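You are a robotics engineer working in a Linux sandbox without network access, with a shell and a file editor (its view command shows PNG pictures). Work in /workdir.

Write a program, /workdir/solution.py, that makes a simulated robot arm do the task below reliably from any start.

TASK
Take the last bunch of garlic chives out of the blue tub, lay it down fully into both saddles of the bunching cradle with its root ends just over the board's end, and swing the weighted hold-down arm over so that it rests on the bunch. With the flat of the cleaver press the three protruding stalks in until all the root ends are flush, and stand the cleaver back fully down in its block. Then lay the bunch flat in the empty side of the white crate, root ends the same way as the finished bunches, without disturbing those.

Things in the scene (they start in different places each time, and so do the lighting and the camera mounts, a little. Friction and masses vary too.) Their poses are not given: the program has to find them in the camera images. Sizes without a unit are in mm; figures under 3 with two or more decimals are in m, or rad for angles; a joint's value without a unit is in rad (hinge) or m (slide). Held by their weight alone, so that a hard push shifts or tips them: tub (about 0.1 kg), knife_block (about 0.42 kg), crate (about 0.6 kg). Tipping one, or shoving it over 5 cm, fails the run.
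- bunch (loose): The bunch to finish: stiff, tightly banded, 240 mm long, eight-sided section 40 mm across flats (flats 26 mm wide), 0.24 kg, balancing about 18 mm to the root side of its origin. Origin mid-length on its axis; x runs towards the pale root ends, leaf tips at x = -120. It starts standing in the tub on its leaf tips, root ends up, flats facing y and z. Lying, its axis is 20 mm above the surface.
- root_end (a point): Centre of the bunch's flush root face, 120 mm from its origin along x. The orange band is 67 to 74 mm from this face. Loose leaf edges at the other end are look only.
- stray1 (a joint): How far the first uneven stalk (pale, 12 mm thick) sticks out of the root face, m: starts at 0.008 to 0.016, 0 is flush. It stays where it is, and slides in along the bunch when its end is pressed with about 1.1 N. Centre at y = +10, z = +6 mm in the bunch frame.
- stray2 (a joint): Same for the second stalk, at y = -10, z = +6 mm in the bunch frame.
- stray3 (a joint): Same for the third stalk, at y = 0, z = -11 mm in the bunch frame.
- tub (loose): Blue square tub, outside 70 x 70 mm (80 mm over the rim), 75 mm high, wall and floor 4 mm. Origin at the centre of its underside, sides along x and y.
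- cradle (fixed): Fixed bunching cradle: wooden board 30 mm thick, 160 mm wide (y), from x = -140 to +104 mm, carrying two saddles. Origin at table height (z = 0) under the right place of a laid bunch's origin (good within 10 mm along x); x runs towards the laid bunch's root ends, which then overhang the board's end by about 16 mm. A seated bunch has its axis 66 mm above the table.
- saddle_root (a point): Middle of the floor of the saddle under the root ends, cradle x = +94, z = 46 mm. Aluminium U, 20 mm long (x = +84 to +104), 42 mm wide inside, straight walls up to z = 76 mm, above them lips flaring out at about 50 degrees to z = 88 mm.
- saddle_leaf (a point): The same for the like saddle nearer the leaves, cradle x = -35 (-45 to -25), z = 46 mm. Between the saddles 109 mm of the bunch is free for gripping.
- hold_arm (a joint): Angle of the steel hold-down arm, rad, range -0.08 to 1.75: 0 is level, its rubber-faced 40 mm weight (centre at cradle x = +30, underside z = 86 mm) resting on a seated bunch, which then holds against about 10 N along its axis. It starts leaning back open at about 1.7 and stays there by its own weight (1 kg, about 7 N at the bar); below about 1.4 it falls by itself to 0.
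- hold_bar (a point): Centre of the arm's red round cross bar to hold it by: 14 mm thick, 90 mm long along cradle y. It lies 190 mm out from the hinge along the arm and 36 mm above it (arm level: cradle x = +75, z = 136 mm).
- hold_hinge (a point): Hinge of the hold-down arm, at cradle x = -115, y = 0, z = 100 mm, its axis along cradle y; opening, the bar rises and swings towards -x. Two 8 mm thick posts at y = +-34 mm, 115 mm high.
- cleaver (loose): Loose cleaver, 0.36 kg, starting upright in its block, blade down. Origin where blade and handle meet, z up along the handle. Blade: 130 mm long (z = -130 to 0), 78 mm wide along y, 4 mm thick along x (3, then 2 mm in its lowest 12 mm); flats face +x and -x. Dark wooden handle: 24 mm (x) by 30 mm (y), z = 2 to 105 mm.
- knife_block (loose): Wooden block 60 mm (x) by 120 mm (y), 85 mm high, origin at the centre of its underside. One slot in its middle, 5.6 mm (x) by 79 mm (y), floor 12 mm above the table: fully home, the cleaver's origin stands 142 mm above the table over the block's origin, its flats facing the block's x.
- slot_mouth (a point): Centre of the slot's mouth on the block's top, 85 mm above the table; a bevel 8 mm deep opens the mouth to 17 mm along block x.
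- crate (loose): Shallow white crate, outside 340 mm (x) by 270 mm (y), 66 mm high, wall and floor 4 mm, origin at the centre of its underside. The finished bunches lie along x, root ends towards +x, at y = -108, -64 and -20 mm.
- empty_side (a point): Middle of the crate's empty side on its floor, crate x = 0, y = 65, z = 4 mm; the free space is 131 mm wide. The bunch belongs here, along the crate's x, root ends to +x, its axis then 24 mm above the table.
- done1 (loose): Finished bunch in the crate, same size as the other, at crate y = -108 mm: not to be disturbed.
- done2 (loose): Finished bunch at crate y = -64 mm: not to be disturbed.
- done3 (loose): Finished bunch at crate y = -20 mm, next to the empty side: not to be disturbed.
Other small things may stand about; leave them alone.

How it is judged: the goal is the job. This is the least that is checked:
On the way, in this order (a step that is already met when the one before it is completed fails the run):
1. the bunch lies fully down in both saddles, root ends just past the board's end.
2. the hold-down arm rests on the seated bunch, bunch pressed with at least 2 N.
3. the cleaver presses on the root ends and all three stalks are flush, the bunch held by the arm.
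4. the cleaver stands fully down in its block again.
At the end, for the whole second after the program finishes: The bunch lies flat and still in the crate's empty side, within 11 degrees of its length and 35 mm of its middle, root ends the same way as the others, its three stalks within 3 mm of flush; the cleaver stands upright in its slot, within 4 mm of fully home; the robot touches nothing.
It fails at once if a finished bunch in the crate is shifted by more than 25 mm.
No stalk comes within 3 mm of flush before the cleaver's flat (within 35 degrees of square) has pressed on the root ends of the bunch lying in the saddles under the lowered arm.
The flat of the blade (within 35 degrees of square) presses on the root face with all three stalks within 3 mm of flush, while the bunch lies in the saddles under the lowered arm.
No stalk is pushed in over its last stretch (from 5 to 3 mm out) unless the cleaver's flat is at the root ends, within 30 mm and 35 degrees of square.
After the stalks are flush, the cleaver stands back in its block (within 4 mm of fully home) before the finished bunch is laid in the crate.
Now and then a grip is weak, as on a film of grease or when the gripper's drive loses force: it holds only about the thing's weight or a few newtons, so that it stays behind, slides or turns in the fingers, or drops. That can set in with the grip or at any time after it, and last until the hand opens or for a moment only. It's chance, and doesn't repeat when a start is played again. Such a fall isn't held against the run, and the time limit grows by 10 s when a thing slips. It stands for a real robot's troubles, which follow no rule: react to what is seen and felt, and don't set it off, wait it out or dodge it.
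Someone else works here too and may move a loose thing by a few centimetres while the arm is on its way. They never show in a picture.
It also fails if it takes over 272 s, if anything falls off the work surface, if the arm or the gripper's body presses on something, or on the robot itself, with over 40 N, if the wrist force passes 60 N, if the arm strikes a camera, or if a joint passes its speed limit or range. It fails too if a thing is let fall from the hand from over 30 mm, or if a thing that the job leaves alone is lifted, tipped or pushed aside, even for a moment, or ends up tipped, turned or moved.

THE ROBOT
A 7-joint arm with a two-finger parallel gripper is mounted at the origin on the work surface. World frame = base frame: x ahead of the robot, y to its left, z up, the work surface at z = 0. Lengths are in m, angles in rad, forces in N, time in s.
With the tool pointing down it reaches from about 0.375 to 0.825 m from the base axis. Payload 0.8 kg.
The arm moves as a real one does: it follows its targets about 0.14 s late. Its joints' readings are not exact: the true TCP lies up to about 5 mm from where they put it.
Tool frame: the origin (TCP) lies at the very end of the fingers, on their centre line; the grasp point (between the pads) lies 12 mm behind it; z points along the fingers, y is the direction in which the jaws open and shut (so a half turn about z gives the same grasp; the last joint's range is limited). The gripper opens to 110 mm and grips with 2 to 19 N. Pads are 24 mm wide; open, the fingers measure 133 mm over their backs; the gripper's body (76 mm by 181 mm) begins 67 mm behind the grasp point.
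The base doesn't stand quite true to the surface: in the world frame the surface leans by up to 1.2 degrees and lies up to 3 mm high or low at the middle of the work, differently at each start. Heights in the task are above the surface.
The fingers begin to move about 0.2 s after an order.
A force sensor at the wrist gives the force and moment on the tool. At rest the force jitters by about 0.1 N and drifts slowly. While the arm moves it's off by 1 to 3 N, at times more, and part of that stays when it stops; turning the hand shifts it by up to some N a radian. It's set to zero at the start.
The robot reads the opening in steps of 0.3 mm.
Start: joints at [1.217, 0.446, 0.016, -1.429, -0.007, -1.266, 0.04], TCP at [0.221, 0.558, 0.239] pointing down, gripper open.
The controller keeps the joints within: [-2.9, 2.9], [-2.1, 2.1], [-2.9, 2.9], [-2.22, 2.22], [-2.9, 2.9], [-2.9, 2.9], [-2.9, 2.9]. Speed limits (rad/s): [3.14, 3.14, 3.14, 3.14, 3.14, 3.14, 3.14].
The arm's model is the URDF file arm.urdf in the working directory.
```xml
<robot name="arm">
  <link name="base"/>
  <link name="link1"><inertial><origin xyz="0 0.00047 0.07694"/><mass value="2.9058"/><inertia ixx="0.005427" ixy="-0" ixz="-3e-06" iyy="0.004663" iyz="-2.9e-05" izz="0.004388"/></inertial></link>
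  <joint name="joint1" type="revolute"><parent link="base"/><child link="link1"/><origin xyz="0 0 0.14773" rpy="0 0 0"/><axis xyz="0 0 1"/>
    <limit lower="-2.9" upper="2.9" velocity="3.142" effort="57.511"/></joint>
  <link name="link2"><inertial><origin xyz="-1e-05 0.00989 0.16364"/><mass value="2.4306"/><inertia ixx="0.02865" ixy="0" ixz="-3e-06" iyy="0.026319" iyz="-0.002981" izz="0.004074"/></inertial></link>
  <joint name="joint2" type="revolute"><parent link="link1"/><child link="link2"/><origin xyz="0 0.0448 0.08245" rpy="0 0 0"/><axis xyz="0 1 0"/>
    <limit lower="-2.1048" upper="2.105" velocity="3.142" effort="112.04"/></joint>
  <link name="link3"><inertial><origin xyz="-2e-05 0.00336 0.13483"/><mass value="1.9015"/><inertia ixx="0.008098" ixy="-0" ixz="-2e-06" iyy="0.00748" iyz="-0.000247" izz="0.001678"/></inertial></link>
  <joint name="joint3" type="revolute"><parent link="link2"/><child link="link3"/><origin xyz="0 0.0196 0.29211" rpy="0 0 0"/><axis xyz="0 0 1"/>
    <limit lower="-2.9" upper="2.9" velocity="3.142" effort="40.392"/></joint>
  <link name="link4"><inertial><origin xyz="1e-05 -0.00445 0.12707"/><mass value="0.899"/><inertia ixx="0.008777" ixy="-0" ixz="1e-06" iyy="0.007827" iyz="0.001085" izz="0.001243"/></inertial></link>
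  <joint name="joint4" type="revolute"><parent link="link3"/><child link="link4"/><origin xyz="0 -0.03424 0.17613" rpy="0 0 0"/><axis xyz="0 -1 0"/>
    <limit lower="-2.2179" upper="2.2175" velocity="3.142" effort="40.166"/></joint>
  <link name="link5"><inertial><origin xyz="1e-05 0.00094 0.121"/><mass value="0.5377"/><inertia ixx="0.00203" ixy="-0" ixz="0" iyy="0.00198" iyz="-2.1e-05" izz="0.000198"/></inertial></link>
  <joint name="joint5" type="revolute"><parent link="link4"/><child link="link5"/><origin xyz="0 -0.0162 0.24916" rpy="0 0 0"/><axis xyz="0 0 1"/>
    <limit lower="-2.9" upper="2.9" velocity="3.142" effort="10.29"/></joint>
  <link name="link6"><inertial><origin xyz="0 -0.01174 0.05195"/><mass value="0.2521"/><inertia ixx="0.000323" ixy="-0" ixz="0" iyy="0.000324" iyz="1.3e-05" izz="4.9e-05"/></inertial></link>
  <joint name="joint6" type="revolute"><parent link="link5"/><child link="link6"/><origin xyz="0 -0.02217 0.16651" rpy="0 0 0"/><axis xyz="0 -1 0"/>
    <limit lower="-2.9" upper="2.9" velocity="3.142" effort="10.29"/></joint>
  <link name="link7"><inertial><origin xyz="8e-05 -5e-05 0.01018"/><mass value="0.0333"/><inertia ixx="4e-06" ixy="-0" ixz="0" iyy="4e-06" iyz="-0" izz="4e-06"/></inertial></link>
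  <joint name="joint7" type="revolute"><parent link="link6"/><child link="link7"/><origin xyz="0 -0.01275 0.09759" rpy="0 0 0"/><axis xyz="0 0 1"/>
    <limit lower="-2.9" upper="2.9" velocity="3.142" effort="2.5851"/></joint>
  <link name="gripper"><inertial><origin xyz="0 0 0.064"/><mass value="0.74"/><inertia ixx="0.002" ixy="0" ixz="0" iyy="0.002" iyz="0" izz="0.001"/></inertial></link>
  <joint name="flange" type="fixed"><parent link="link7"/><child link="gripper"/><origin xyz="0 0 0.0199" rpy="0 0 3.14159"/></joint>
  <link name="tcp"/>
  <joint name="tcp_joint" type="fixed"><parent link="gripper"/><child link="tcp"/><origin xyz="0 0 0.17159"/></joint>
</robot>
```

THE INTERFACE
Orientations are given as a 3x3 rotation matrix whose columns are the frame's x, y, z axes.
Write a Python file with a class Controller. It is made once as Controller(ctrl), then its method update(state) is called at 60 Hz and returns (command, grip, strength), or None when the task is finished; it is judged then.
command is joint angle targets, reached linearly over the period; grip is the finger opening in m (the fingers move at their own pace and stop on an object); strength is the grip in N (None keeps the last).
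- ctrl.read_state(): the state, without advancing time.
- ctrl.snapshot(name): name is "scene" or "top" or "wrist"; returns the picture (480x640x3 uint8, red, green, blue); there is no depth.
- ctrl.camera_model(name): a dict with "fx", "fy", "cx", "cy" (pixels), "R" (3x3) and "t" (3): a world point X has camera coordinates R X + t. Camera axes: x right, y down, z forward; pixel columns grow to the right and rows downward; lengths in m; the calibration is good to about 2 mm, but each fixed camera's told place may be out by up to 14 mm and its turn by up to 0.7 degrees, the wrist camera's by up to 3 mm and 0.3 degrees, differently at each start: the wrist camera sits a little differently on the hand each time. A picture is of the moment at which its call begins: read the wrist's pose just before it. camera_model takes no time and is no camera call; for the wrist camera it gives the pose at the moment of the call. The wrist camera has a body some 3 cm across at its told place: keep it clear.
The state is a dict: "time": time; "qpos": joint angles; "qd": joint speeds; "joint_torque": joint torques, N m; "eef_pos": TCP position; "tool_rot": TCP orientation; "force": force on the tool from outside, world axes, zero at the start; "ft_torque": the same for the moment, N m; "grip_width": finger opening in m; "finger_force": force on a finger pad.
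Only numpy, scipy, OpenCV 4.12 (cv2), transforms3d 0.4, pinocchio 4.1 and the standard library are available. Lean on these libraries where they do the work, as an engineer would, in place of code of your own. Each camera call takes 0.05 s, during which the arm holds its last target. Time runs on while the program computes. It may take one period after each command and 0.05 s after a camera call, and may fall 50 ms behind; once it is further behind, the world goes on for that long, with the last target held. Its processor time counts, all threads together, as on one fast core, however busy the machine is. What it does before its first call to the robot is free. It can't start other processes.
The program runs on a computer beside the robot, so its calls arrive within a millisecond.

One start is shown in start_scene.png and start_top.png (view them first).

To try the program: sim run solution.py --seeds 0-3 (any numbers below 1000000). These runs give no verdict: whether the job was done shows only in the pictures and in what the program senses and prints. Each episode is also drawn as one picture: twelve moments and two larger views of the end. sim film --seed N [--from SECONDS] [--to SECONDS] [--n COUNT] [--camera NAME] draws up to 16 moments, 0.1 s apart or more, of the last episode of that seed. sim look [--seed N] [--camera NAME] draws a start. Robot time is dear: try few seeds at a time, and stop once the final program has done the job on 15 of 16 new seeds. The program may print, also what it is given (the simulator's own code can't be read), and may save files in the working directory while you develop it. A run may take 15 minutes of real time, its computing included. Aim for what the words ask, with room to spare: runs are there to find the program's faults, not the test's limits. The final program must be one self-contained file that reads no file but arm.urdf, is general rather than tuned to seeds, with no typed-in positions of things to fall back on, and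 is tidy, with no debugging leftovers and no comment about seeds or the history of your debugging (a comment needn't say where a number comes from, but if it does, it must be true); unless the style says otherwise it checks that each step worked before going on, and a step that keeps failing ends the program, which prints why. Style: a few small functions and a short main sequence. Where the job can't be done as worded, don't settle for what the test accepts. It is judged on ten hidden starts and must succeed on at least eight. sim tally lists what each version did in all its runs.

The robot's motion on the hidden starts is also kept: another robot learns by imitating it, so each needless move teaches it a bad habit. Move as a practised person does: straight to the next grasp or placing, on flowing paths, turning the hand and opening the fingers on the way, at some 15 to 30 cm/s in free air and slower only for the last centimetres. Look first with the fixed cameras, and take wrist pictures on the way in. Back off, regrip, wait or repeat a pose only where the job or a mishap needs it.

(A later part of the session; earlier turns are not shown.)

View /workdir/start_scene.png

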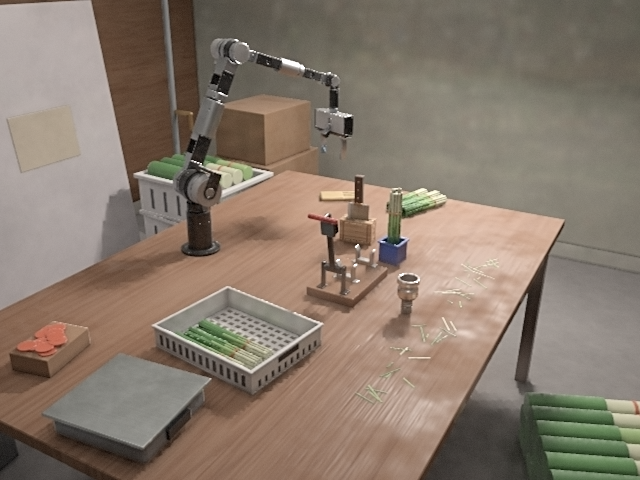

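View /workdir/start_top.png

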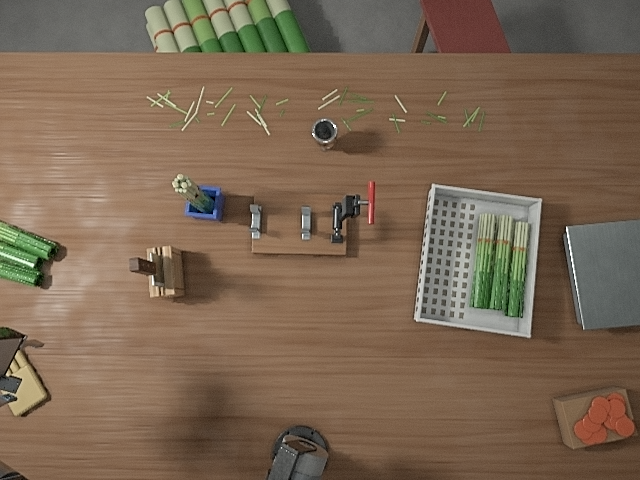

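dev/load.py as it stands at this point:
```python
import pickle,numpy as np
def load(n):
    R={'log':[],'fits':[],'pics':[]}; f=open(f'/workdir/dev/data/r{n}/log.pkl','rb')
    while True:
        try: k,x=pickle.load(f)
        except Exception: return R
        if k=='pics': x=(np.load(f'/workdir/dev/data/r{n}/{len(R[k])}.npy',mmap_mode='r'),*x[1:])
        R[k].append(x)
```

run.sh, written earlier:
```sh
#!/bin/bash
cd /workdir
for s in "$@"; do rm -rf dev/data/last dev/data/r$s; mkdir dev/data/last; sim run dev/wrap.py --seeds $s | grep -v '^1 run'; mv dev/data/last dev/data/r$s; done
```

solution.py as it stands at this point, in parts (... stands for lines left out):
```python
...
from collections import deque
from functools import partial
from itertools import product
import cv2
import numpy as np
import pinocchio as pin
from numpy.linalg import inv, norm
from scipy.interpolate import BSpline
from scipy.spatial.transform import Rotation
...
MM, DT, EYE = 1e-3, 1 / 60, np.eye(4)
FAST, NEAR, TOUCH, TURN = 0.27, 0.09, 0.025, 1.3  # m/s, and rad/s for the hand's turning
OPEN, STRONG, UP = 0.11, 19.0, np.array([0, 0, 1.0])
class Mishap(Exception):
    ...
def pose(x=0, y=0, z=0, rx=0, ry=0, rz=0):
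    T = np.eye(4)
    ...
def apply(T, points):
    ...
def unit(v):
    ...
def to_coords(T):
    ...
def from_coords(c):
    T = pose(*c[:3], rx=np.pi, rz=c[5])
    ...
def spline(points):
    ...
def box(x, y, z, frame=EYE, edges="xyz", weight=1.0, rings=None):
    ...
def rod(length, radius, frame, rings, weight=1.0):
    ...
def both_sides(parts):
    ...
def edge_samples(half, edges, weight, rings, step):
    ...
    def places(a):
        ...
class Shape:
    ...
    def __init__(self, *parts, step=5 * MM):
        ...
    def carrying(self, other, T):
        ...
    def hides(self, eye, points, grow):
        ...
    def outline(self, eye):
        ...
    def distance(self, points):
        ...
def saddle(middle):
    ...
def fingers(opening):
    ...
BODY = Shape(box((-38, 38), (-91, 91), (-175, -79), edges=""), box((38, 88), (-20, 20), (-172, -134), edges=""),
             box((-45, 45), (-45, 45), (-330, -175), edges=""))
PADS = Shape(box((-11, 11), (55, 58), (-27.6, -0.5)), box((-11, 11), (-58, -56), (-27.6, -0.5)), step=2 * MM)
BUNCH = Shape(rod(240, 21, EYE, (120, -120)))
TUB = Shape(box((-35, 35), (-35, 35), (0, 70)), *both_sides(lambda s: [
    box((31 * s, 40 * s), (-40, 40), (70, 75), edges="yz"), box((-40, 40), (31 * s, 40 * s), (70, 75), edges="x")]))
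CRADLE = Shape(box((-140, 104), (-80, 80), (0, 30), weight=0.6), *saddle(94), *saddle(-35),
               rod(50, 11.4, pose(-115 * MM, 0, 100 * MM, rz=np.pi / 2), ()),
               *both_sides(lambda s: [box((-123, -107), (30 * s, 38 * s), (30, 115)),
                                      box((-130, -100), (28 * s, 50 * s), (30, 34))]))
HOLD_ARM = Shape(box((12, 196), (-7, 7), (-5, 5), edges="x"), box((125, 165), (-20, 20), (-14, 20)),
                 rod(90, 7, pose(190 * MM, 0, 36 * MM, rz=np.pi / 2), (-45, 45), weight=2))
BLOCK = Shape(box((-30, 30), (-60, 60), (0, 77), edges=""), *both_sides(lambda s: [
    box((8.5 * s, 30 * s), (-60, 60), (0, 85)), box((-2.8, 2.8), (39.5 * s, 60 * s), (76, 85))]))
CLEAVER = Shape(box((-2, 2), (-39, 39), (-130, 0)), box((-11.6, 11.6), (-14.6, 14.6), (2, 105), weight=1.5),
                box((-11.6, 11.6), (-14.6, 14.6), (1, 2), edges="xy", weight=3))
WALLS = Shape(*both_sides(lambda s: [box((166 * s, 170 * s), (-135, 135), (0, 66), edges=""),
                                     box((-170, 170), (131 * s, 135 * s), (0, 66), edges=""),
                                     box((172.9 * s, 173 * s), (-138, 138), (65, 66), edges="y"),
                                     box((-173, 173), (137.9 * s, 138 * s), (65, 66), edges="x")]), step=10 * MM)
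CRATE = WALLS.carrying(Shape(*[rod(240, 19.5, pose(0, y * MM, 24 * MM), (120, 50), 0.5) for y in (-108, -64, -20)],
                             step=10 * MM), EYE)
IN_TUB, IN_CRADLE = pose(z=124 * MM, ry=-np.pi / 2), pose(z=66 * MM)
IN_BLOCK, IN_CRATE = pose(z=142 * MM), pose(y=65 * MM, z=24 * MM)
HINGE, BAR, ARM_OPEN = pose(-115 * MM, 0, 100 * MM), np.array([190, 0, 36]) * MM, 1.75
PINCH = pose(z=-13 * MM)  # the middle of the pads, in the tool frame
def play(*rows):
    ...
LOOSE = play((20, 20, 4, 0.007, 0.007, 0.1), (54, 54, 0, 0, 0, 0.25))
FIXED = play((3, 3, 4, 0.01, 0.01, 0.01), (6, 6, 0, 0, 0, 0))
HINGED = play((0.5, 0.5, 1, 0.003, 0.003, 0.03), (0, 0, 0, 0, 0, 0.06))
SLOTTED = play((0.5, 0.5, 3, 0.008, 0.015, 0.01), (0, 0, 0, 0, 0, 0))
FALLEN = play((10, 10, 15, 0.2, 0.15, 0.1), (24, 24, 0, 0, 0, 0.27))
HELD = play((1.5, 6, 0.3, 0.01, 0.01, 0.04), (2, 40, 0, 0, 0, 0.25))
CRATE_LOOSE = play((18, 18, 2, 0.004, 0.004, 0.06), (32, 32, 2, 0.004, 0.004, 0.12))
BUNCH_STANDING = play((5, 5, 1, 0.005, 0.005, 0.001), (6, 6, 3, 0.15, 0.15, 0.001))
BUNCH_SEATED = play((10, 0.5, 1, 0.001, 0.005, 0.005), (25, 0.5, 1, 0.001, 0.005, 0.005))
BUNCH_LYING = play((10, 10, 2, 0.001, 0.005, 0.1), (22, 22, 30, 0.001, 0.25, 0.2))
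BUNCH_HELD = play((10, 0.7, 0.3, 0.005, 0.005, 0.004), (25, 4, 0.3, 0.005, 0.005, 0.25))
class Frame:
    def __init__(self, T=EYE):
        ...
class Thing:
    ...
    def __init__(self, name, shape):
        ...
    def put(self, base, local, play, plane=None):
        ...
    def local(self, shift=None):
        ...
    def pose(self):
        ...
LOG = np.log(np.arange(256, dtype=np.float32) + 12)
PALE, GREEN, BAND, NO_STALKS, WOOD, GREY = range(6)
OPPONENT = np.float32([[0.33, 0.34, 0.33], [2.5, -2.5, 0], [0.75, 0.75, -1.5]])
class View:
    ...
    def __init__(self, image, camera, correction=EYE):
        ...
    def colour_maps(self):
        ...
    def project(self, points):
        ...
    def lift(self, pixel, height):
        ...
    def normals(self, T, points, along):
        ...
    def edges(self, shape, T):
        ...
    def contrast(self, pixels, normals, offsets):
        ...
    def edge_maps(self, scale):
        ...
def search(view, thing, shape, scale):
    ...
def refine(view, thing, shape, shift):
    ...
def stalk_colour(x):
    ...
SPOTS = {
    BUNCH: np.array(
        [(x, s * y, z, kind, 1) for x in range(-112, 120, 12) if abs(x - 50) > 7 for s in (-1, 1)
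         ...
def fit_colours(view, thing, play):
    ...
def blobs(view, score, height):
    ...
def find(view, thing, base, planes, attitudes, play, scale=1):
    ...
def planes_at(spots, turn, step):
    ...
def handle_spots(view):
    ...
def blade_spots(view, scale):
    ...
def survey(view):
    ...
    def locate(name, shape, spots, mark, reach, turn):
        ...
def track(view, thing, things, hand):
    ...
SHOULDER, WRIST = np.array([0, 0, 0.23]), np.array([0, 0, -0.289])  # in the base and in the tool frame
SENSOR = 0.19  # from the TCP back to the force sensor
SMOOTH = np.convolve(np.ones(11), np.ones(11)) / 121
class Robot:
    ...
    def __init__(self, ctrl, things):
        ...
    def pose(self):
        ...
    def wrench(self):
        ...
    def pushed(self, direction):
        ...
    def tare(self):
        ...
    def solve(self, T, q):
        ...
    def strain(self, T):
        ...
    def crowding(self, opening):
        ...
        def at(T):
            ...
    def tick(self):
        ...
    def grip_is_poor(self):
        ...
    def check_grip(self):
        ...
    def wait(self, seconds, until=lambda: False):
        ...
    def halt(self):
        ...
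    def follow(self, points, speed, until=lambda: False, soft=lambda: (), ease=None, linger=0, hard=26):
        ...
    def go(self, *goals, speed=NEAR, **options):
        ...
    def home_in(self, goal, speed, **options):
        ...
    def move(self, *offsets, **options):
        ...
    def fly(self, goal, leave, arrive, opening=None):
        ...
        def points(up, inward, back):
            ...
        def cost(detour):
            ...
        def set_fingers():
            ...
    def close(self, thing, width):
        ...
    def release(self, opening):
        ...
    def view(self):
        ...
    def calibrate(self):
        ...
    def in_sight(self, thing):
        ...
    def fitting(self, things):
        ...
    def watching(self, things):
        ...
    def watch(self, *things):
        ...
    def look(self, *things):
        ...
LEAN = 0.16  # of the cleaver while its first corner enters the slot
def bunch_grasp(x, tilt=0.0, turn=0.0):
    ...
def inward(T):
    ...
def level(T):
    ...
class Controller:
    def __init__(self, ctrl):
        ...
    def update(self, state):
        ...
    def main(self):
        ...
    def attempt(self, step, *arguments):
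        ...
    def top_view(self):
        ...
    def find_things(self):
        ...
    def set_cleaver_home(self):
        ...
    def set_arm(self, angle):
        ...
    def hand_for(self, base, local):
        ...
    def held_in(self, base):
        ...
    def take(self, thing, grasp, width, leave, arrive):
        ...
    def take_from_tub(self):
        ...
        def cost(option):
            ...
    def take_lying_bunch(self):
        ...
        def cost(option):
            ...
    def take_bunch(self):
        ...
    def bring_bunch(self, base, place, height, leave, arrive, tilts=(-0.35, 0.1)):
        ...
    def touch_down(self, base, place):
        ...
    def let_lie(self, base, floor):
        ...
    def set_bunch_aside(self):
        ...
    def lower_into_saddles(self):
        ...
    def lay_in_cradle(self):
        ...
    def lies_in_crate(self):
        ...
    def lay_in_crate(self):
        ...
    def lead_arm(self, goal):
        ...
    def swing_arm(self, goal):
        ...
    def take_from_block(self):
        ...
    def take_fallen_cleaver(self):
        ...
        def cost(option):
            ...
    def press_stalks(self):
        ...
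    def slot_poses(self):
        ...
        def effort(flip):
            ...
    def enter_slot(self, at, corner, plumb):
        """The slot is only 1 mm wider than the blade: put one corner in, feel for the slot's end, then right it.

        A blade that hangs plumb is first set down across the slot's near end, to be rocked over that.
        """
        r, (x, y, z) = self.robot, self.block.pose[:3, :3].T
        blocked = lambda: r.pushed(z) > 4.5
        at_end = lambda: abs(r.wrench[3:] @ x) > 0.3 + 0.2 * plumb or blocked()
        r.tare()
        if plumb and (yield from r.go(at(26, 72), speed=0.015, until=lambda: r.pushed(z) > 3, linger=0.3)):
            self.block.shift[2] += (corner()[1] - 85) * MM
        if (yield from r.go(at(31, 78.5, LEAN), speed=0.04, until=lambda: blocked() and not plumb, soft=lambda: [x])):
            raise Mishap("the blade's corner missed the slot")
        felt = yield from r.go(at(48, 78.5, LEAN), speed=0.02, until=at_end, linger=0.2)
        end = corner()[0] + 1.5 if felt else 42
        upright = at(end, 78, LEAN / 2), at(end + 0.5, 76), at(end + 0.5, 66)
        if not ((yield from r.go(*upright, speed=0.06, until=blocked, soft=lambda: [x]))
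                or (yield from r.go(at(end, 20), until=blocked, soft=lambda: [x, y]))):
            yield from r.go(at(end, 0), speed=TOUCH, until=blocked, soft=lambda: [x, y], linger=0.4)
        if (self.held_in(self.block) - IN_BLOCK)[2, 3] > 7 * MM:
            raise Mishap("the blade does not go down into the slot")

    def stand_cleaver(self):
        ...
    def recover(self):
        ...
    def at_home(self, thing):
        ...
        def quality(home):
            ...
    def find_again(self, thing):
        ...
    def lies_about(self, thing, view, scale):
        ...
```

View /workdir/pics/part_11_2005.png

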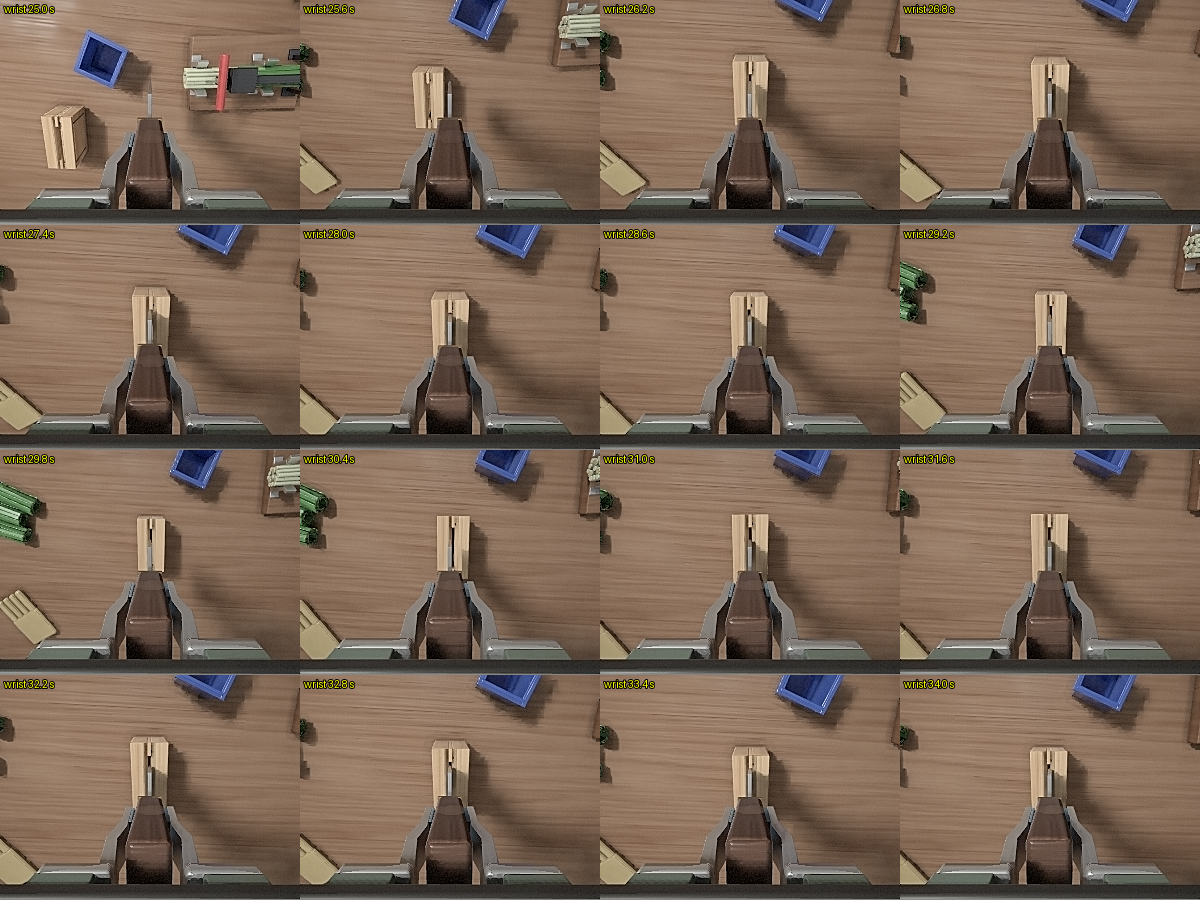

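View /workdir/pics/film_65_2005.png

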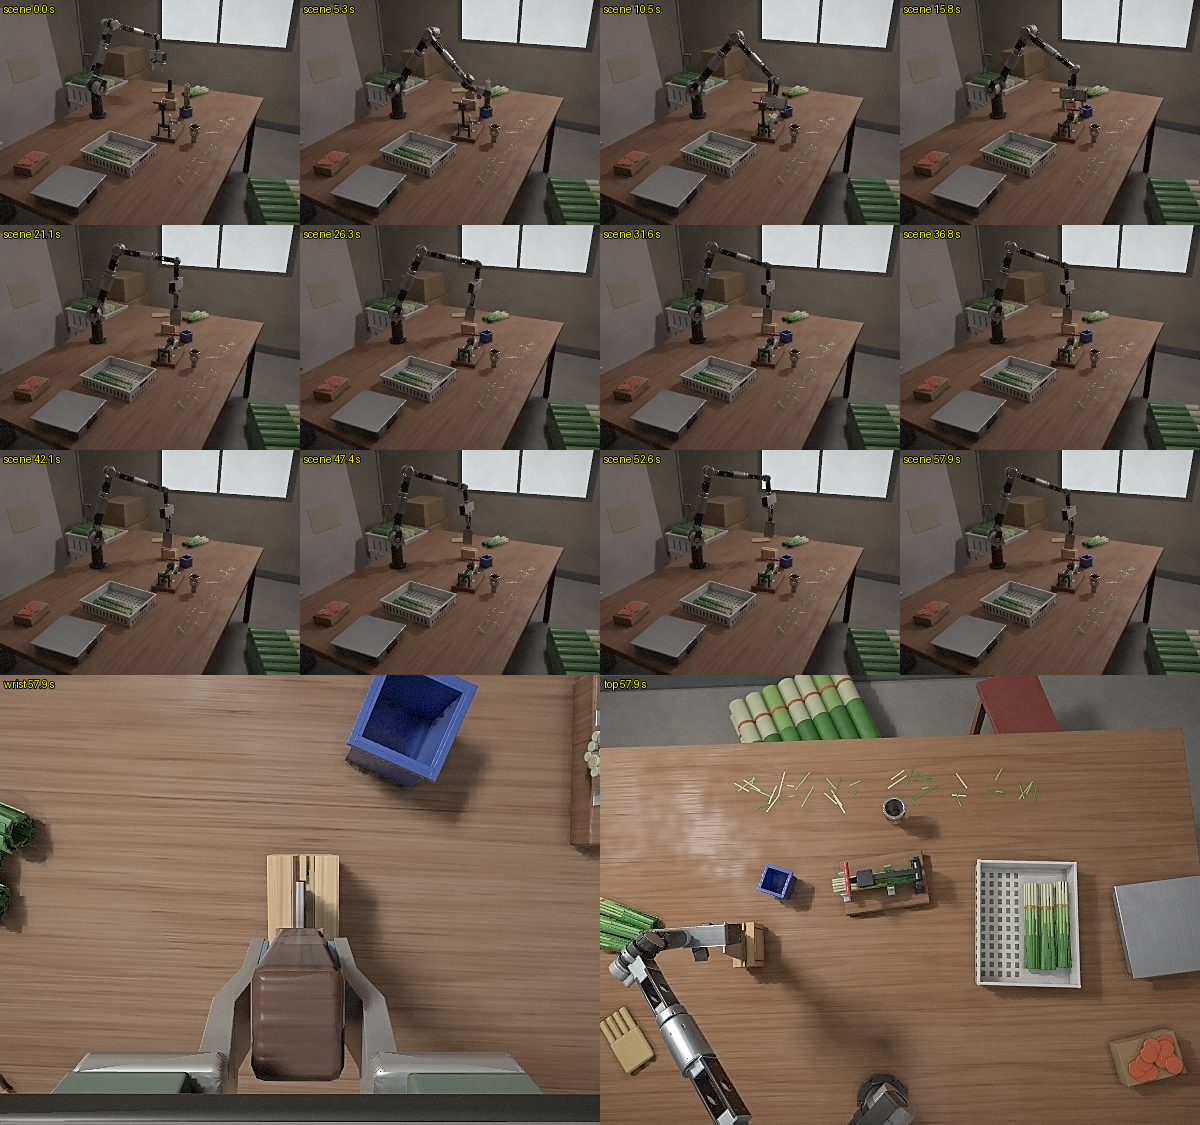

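```bash
cd /workdir && cat > dev/t29.py <<'EOF'
import sys; sys.path[:0]=['/workdir','/workdir/dev']
import numpy as np,solution as S
from numpy.linalg import inv
from load import load
for n in sys.argv[1:]:
    R=load(n); L=[l for l in R['log'] if l['held']=='cleaver']
    t1=L[-1]['st']['time']
    fb=[f for f in R['fits'] if f['name']=='knife block' and f['t']<t1-1.5][-1]; fc=[f for f in R['fits'] if f['name']=='cleaver' and f['t']<t1-1.5][-1]
    B=fb['pose']; side=np.sign(B[:3,1]@B[:3,3]); rows=[]
    for l in L:
        st=l['st']
        if st['time']<fb['t']: continue
        T=np.eye(4);T[:3,:3]=st['tool_rot'];T[:3,3]=st['eef_pos']; C=inv(B)@T@fc['local']
        c=max((S.apply(C,np.array([0,s*.039,-.13])) for s in(-1,1)),key=lambda p:p[1]*side)
        rows.append((st['time'],c[1]*side*1e3,c[2]*1e3,C[1,2]*side,np.array(st['ft_torque'])@B[:3,0]))
    a=np.array(rows); m=(a[:,2]<82)&(a[:,3]>.14); base=a[m][:8,4].mean(); d=abs(a[m,4]-base)
    print(n,'first touch y %.1f  max y at lean %.1f  peak moment %.2f  final y %.1f z %.1f'%(a[m][np.argmax(d>.12),1],a[m,1].max(),d.max(),a[-1,1],a[-1,2]))
EOF
python3 dev/t29.py 1 2 3 5 8 9 10 11 12 13 1000 1002 2000 2005
```

```text
1 first touch y 34.4  max y at lean 48.5  peak moment 0.64  final y 43.8 z 14.9
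2 first touch y 37.9  max y at lean 42.2  peak moment 0.54  final y 40.8 z 13.2
3 first touch y 42.0  max y at lean 46.9  peak moment 0.69  final y 44.0 z 10.5
5 first touch y 40.5  max y at lean 45.2  peak moment 0.60  final y 42.6 z 10.5
8 first touch y 38.4  max y at lean 43.1  peak moment 0.61  final y 40.8 z 8.2
9 first touch y 36.2  max y at lean 40.7  peak moment 0.52  final y 38.8 z 9.6
10 first touch y 41.6  max y at lean 45.8  peak moment 0.55  final y 44.1 z 10.0
/workdir/dev/t29.py:16: RuntimeWarning: Mean of empty slice.
  a=np.array(rows); m=(a[:,2]<82)&(a[:,3]>.14); base=a[m][:8,4].mean(); d=abs(a[m,4]-base)
numpy/_core/_methods.py:144: RuntimeWarning: invalid value encountered in scalar divide
  ret = ret.dtype.type(ret / rcount)
Traceback (most recent call last):
  File "/workdir/dev/t29.py", line 17, in <module>
    print(n,'first touch y %.1f  max y at lean %.1f  peak moment %.2f  final y %.1f z %.1f'%(a[m][np.argmax(d>.12),1],a[m,1].max(),d.max(),a[-1,1],a[-1,2]))
                                                                                                  ~~~~~~~~~^^^^^^^
ValueError: attempt to get argmax of an empty sequence
```

```bash
cd /workdir && for n in 12 13 1000 1002 2000 2005; do python3 dev/t29.py $n 2>&1 | tail -1; done
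cat > dev/t30.py <<'EOF'
import sys; sys.path[:0]=['/workdir','/workdir/dev']
import numpy as np,solution as S
from numpy.linalg import inv
from load import load
np.set_printoptions(suppress=True,linewidth=200,precision=2)
R=load(sys.argv[1]); L=[l for l in R['log'] if l['held']=='cleaver']
t1=L[-1]['st']['time']
fb=[f for f in R['fits'] if f['name']=='knife block' and f['t']<t1-1.5][-1]; fc=[f for f in R['fits'] if f['name']=='cleaver' and f['t']<t1-1.5][-1]
B=fb['pose']; side=np.sign(B[:3,1]@B[:3,3])
for l in L[::int(sys.argv[2])]:
    st=l['st']
    if st['time']<fb['t']+.7: continue
    T=np.eye(4);T[:3,:3]=st['tool_rot'];T[:3,3]=st['eef_pos']; C=inv(B)@T@fc['local']
    c=max((S.apply(C,np.array([0,s*.039,-.13])) for s in(-1,1)),key=lambda p:p[1]*side)
    w=np.r_[st['force'],st['ft_torque']]-l['zero']
    print('%.2f y %.1f z %.1f lean %.3f  M %.2f  F'%(st['time'],c[1]*side*1e3,c[2]*1e3,C[1,2]*side,w[3:]@B[:3,0]),w[:3]@B[:3,:3])
EOF
python3 dev/t30.py 2005 3
```

```text
12 first touch y 40.4  max y at lean 45.4  peak moment 0.47  final y 43.1 z 8.6
13 first touch y 37.4  max y at lean 42.1  peak moment 0.60  final y 39.6 z 12.7
1000 first touch y 42.2  max y at lean 47.3  peak moment 0.58  final y 44.4 z 7.4
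1002 first touch y 37.1  max y at lean 41.6  peak moment 0.57  final y 40.2 z 8.7
2000 first touch y 41.9  max y at lean 46.9  peak moment 0.58  final y 43.9 z 10.0
2005 first touch y 42.7  max y at lean 47.8  peak moment 0.57  final y 45.0 z 12.1
25.93 y 31.3 z 88.5 lean 0.159  M -0.04  F [-0.56  0.02 -0.31]
25.98 y 31.3 z 86.4 lean 0.159  M -0.04  F [-0.93 -0.14  0.25]
26.02 y 31.2 z 84.4 lean 0.159  M -0.03  F [-0.67  0.15  0.21]
26.07 y 31.2 z 82.6 lean 0.159  M -0.03  F [-0.75 -0.16  0.17]
26.12 y 31.3 z 81.1 lean 0.159  M -0.03  F [-0.69 -0.1   0.49]
26.18 y 31.6 z 80.0 lean 0.160  M -0.03  F [-0.78  0.1  -0.06]
26.23 y 31.9 z 79.0 lean 0.160  M -0.06  F [-0.69 -0.2   0.27]
26.27 y 31.9 z 78.0 lean 0.161  M -0.04  F [-0.62  0.02  0.16]
26.32 y 31.9 z 76.9 lean 0.163  M -0.04  F [-0.6   0.23 -0.19]
26.38 y 32.0 z 76.0 lean 0.164  M -0.02  F [-0.64  0.31 -0.61]
26.43 y 32.8 z 75.8 lean 0.164  M -0.02  F [-0.47  0.29 -0.5 ]
26.48 y 34.1 z 76.2 lean 0.163  M -0.04  F [-0.5   0.34 -0.09]
26.52 y 35.6 z 76.8 lean 0.162  M -0.04  F [-0.33  0.34  0.18]
26.57 y 37.0 z 77.3 lean 0.161  M -0.05  F [-0.49  0.73 -0.41]
26.62 y 38.1 z 77.6 lean 0.161  M -0.03  F [-0.71  0.46 -0.22]
26.68 y 39.2 z 77.9 lean 0.160  M -0.00  F [-0.86  0.63 -0.06]
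26.73 y 40.4 z 78.0 lean 0.160  M -0.01  F [-0.75  0.47  0.27]
26.77 y 41.7 z 78.1 lean 0.160  M -0.02  F [-0.9   0.53  0.44]
26.82 y 42.7 z 78.2 lean 0.160  M 0.16  F [-0.61  0.95  0.42]
26.88 y 43.2 z 78.2 lean 0.161  M 0.39  F [-0.41  1.6   0.48]
26.93 y 43.9 z 78.1 lean 0.162  M 0.41  F [-0.92  1.28  0.96]
26.98 y 44.3 z 78.1 lean 0.161  M 0.18  F [-0.54  1.06  0.27]
27.02 y 44.5 z 78.1 lean 0.161  M 0.30  F [-0.67  1.6   0.29]
27.07 y 45.5 z 78.0 lean 0.159  M 0.51  F [-0.83  1.55  0.72]
27.12 y 46.9 z 77.7 lean 0.153  M 0.21  F [-0.78  0.52  0.84]
27.18 y 47.8 z 77.4 lean 0.144  M 0.17  F [-0.48  0.57  0.49]
27.23 y 47.6 z 77.1 lean 0.133  M 0.13  F [-0.45  0.48 -0.03]
27.27 y 47.6 z 77.0 lean 0.119  M 0.07  F [ 0.26  0.09 -0.22]
27.32 y 47.7 z 77.1 lean 0.102  M 0.05  F [-0.37 -0.37  0.64]
27.38 y 47.8 z 77.2 lean 0.085  M 0.06  F [-0.89 -0.05  0.58]
27.43 y 47.8 z 77.1 lean 0.068  M 0.10  F [-1.12 -0.39  0.36]
27.48 y 47.7 z 76.7 lean 0.052  M 0.13  F [-0.58  0.24 -0.21]
27.52 y 47.7 z 75.9 lean 0.037  M 0.08  F [-0.49 -0.64  0.37]
27.57 y 47.8 z 74.7 lean 0.024  M 0.04  F [ 0.14 -0.02  1.24]
27.62 y 47.9 z 72.9 lean 0.015  M 0.03  F [-0.58  0.32  0.97]
27.68 y 47.9 z 70.6 lean 0.008  M 0.01  F [-0.7   0.52  1.45]
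27.73 y 47.9 z 67.6 lean 0.003  M -0.04  F [-0.88 -0.87  1.14]
27.77 y 47.7 z 64.2 lean 0.001  M -0.12  F [-0.49 -1.18  0.54]
27.82 y 47.7 z 61.2 lean -0.002  M -0.07  F [-1.29 -0.27  0.42]
27.88 y 47.7 z 58.1 lean -0.004  M -0.04  F [-1.43 -0.65  0.73]
27.93 y 47.7 z 54.3 lean -0.005  M -0.06  F [-1.38 -0.23  0.35]
27.98 y 47.6 z 49.7 lean -0.005  M -0.13  F [-0.86 -0.92  0.13]
28.02 y 47.4 z 44.8 lean -0.005  M -0.21  F [-0.56 -0.94  1.13]
28.07 y 47.3 z 39.9 lean -0.004  M -0.23  F [-0.49 -0.45  1.35]
28.12 y 47.0 z 35.2 lean -0.003  M -0.13  F [-0.05  0.2   1.74]
28.18 y 46.7 z 30.9 lean -0.003  M -0.05  F [-0.05  0.34  2.99]
28.23 y 46.4 z 27.1 lean -0.003  M 0.06  F [0.81 1.58 3.39]
28.27 y 46.0 z 23.8 lean -0.002  M 0.05  F [0.8  0.99 2.7 ]
28.32 y 45.6 z 21.0 lean -0.002  M 0.02  F [-0.06  0.77  2.66]
28.38 y 45.3 z 18.8 lean -0.001  M 0.03  F [0.1  0.38 1.98]
28.43 y 45.3 z 17.1 lean -0.001  M -0.02  F [-0.33  0.14  1.98]
28.48 y 45.2 z 15.6 lean -0.001  M 0.02  F [-0.05  0.69  2.4 ]
28.52 y 45.2 z 14.3 lean -0.001  M 0.01  F [-0.02  0.94  2.53]
28.57 y 45.1 z 13.0 lean -0.001  M 0.03  F [0.07 0.62 2.28]
```

```bash
cd /workdir && python3 - <<'EOF'
s=open('solution.py').read()
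old=s[s.index("        felt = yield from r.go(at(48, 78.5, LEAN)"):s.index("        if (self.held_in(self.block) - IN_BLOCK)[2, 3] > 7 * MM:")]
new='''        yield from r.go(at(50, 78.5, LEAN), speed=0.02, until=at_end, linger=0.2)
        end = corner()[0] + 1.5
        lean = min(0, 42 - end) / 176  # the corner cannot pass the slot's end: the cleaver turned in the fingers
        upright = at(end, 78, LEAN / 2 + lean), at(end + 0.5, 76, lean), at(end + 0.5, 66, lean)
        if not ((yield from r.go(*upright, speed=0.06, until=blocked, soft=lambda: [x]))
                or (yield from r.go(at(end, 20, lean), until=blocked, soft=lambda: [x, y]))):
            yield from r.go(at(end, 0, lean), speed=TOUCH, until=blocked, soft=lambda: [x, y], linger=0.4)
'''
open('solution.py','w').write(s.replace(old,new))
EOF
echo '{"faults":[[3,4.8,60,7,true]],"stop":36}' > dev/cfg.json; dev/run.sh 2005; python3 dev/an.py 2005 fits 23 42 | grep -E 'knife|cleaver'; python3 dev/t30.py 2005 5
```

```text
seed 2005: ran (37.31 s, 0.86 s of it while the program computed)
  peaks (forces smoothed over 0.04 s; joint_speed as a share of its limit): {'wrist_N': 17.51, 'joint_speed': 0.61}
  printed:
    [23.9] FAULT 3 7
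    [27.8] stand_cleaver: the blade does not go down into the slot
    [34.1] stand_cleaver: the blade does not go down into the slot
seed 2005 drawn, picture: /workdir/pics/film_67_2005.png
23.6 p38 cleaver  q=0.50 [584.4 121.9 139.5  -0.7  -0.7  97.8] [-1.4  1.5  0.1  0.2 -0.2 -1.6]
23.9 p39 cleaver  q=0.48 [579.3 128.2 145.9  -0.2  -0.4  97.7] [-1.5  1.8  0.1 -0.  -0.2 -1.7]
24.1 p40 cleaver  q=0.50 [579.  135.9 189.6  -0.3  -0.5  97.7] [-1.4  1.6  0.1 -0.1 -0.1 -1.6]
24.2 p40 knife bl q=0.48 [425.9 371.6  -2.3  -0.1  -0.2  94.3] [-2.4  0.7  0.6  0.2 -0.   0.6]
24.4 p41 cleaver  q=0.50 [563.3 164.2 248.8   0.7  -0.4  97.1] [-1.4  1.5  0.1 -0.2 -0.1 -1.5]
24.5 p41 knife bl q=0.46 [427.1 369.8  -0.1  -0.1  -0.2  94.4] [-1.2 -1.1  2.8  0.3 -0.1  0.7]
24.8 p42 cleaver  q=0.54 [512.2 248.8 271.1   4.   -0.3  96. ] [-1.4  1.5  0.1 -0.2 -0.1 -1.6]
24.9 p42 knife bl q=0.47 [428.  369.2  -0.6  -0.1  -0.2  94.1] [-0.3 -1.8  2.3  0.2 -0.   0.4]
25.2 p43 cleaver  q=0.57 [461.7 334.4 278.2   7.2  -0.5  94.8] [-1.3  1.3  0.1 -0.1 -0.1 -1.5]
25.3 p43 knife bl q=0.47 [429.  368.7  -1.6  -0.1  -0.1  94. ] [ 0.7 -2.3  1.3  0.2 -0.   0.3]
28.9 p44 cleaver  q=0.56 [443.8 368.8 277.8   3.7   0.1  93.6] [-1.4 -3.2 -0.  -0.4  0.1  1.1]
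29.0 p44 knife bl q=0.56 [430.6 367.1  -1.4  -0.1   0.   93.9] [ 2.2 -3.9  1.5  0.  -0.   0.2]
29.2 p45 cleaver  q=0.57 [444.  368.6 302.3   4.    0.2  93.7] [-0.8 -4.6 -0.  -0.5  0.1  1.4]
29.3 p45 knife bl q=0.55 [430.5 367.2  -1.7  -0.1   0.   93.9] [ 2.2 -3.8  1.2  0.  -0.   0.2]
29.6 p46 cleaver  q=0.56 [436.3 371.1 318.5   2.2  -0.3  94. ] [-0.5 -5.1 -0.  -0.6 -0.1  1.5]
29.6 p46 knife bl q=0.57 [430.6 367.   -1.8  -0.1   0.   93.7] [ 2.3 -4.   1.1  0.  -0.   0.1]
29.9 p47 cleaver  q=0.53 [421.9 370.3 268.5   0.5  -0.6  94. ] [-0.3 -5.6  0.  -0.3 -0.   1.7]
30.0 p47 knife bl q=0.62 [430.9 367.2  -1.3  -0.1   0.   93.8] [ 2.6 -3.9  1.6 -0.  -0.   0.1]
35.1 p48 cleaver  q=0.53 [436.1 368.1 237.1  -2.2  -0.3  93.7] [-0.6 -5.1  0.1 -0.1 -0.   2.1]
35.2 p48 knife bl q=0.60 [431.9 365.9  -1.2  -0.    0.   93.7] [ 3.5 -5.2  1.7 -0.   0.   0. ]
35.4 p49 cleaver  q=0.57 [434.3 368.  258.8  -2.   -0.4  93.8] [-0.6 -5.   0.1  0.  -0.   2.1]
35.5 p49 knife bl q=0.58 [431.8 365.8  -1.5  -0.    0.   93.6] [ 3.4 -5.2  1.4 -0.   0.  -0.1]
30.79 y 26.3 z 90.1 lean -0.001  M 0.04  F [-0.05 -0.34  3.58]
30.88 y 27.0 z 90.0 lean -0.002  M 0.11  F [-0.09 -0.39  4.11]
30.96 y 27.0 z 90.0 lean -0.002  M 0.12  F [ 0.04 -0.26  3.97]
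31.04 y 26.6 z 89.8 lean -0.001  M -0.28  F [ 0.95 -1.39  7.43]
31.12 y 25.7 z 89.3 lean 0.008  M -0.23  F [ 0.6  -0.35  6.36]
31.21 y 25.9 z 88.3 lean 0.022  M 0.01  F [ 0.2  -0.17  5.43]
31.29 y 26.5 z 87.1 lean 0.039  M 0.03  F [ 0.08 -0.54  4.9 ]
31.38 y 26.9 z 85.8 lean 0.057  M 0.05  F [ 0.14 -0.14  4.06]
31.46 y 27.3 z 84.7 lean 0.075  M -0.01  F [ 0.51 -0.04  2.19]
31.54 y 27.9 z 83.7 lean 0.093  M -0.15  F [ 0.24 -0.25  0.5 ]
31.62 y 28.6 z 83.3 lean 0.110  M -0.17  F [ 0.72 -0.57  0.67]
31.71 y 29.6 z 83.3 lean 0.127  M -0.21  F [ 0.42 -0.51  0.39]
31.79 y 30.8 z 83.3 lean 0.141  M -0.23  F [ 0.4  -0.31  0.28]
31.88 y 32.0 z 83.2 lean 0.151  M -0.25  F [-0.07 -0.31  0.37]
31.96 y 33.3 z 83.2 lean 0.156  M -0.25  F [ 0.41 -0.49  0.73]
32.04 y 34.5 z 83.4 lean 0.158  M -0.25  F [ 0.21 -0.47  0.23]
32.12 y 35.7 z 83.5 lean 0.159  M -0.24  F [ 0.14 -0.11  0.56]
32.21 y 37.1 z 83.6 lean 0.160  M -0.25  F [ 0.15 -0.03  0.47]
32.29 y 38.6 z 83.6 lean 0.160  M -0.24  F [-0.09 -0.16  0.3 ]
32.38 y 40.1 z 83.6 lean 0.160  M -0.24  F [ 0.11 -0.03  0.34]
32.46 y 41.6 z 83.5 lean 0.160  M -0.23  F [-0.24 -0.02  0.46]
32.54 y 43.0 z 83.4 lean 0.161  M -0.21  F [-0.23  0.08  0.59]
32.62 y 45.0 z 83.4 lean 0.160  M -0.26  F [ 0.02 -0.03  0.28]
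32.71 y 47.0 z 83.5 lean 0.160  M -0.25  F [ 0.23 -0.19  0.82]
32.79 y 48.6 z 83.5 lean 0.159  M -0.26  F [-0.02 -0.33  0.78]
32.88 y 49.0 z 83.4 lean 0.160  M -0.02  F [0.57 0.24 0.69]
32.96 y 50.3 z 83.4 lean 0.157  M 0.11  F [-0.26  0.61  0.82]
33.04 y 53.6 z 83.0 lean 0.145  M 0.04  F [ 0.24 -0.3   0.86]
33.12 y 53.4 z 82.4 lean 0.126  M -0.07  F [ 0.25 -0.76  0.45]
33.21 y 53.2 z 82.4 lean 0.100  M -0.17  F [-0.07 -0.9   0.57]
33.29 y 52.9 z 82.6 lean 0.072  M -0.13  F [ 0.73 -0.01  1.08]
33.38 y 53.0 z 82.7 lean 0.042  M -0.05  F [ 0.84 -1.02  3.93]
33.46 y 53.3 z 82.6 lean 0.014  M -0.20  F [ 0.57 -1.2   0.25]
33.54 y 52.8 z 80.8 lean -0.010  M -0.17  F [-0.27 -1.03  1.15]
33.62 y 52.4 z 77.9 lean -0.026  M -0.15  F [-0.54 -0.65  0.99]
33.71 y 52.2 z 73.5 lean -0.036  M -0.15  F [-0.17 -0.31  1.03]
33.79 y 51.7 z 68.3 lean -0.041  M -0.14  F [ 0.05 -0.54  0.62]
33.88 y 51.6 z 63.4 lean -0.044  M -0.08  F [-0.34 -0.71  2.42]
33.96 y 51.4 z 56.4 lean -0.045  M -0.02  F [-0.16 -0.02  2.54]
34.04 y 50.6 z 48.4 lean -0.044  M 0.17  F [0.32 0.88 4.69]
34.12 y 49.5 z 40.3 lean -0.042  M 0.10  F [1.37 0.72 0.86]
34.21 y 48.1 z 38.8 lean -0.039  M 0.03  F [0.97 0.   0.79]
34.29 y 46.3 z 38.8 lean -0.035  M -0.06  F [ 0.69 -0.51 -0.48]
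34.38 y 46.0 z 42.1 lean -0.034  M -0.08  F [ 0.04 -0.38 -1.05]
34.46 y 46.7 z 48.7 lean -0.036  M 0.25  F [-0.09  0.31 -0.44]
34.54 y 47.7 z 56.9 lean -0.038  M 0.31  F [-0.51  1.19 -0.43]
34.62 y 48.8 z 65.4 lean -0.041  M 0.29  F [0.07 0.64 0.24]
34.71 y 49.9 z 73.8 lean -0.043  M 0.27  F [-0.32  0.25  0.47]
34.79 y 50.3 z 81.8 lean -0.043  M 0.26  F [0.13 0.15 0.47]
34.88 y 50.4 z 89.5 lean -0.044  M 0.22  F [ 0.53 -0.1   0.11]
34.96 y 50.7 z 97.2 lean -0.044  M 0.00  F [ 0.66 -0.8   0.48]
35.04 y 51.0 z 104.9 lean -0.045  M 0.04  F [ 0.41 -1.09  0.37]
35.17 y 50.7 z 116.8 lean -0.044  M 0.09  F [-0.71 -0.25  0.59]
35.26 y 50.7 z 123.8 lean -0.044  M 0.03  F [0.03 0.01 0.36]
35.34 y 49.8 z 129.8 lean -0.042  M 0.02  F [ 0.11 -0.85  0.57]
35.48 y 45.8 z 133.7 lean -0.036  M 0.10  F [-0.49  0.18  0.66]
35.56 y 42.7 z 132.0 lean -0.031  M 0.02  F [ 0.47 -0.29  1.06]
35.64 y 37.5 z 125.5 lean -0.022  M 0.04  F [-0.47 -0.37  0.26]
35.73 y 33.4 z 118.7 lean -0.016  M 0.05  F [-0.09  0.02  0.52]
35.81 y 31.4 z 112.4 lean -0.012  M 0.01  F [ 0.02 -0.79  0.19]
35.89 y 30.4 z 105.9 lean -0.009  M -0.04  F [-0.7  -0.34 -0.4 ]
35.98 y 29.2 z 100.3 lean -0.007  M -0.03  F [-0.41 -1.04  0.16]
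```

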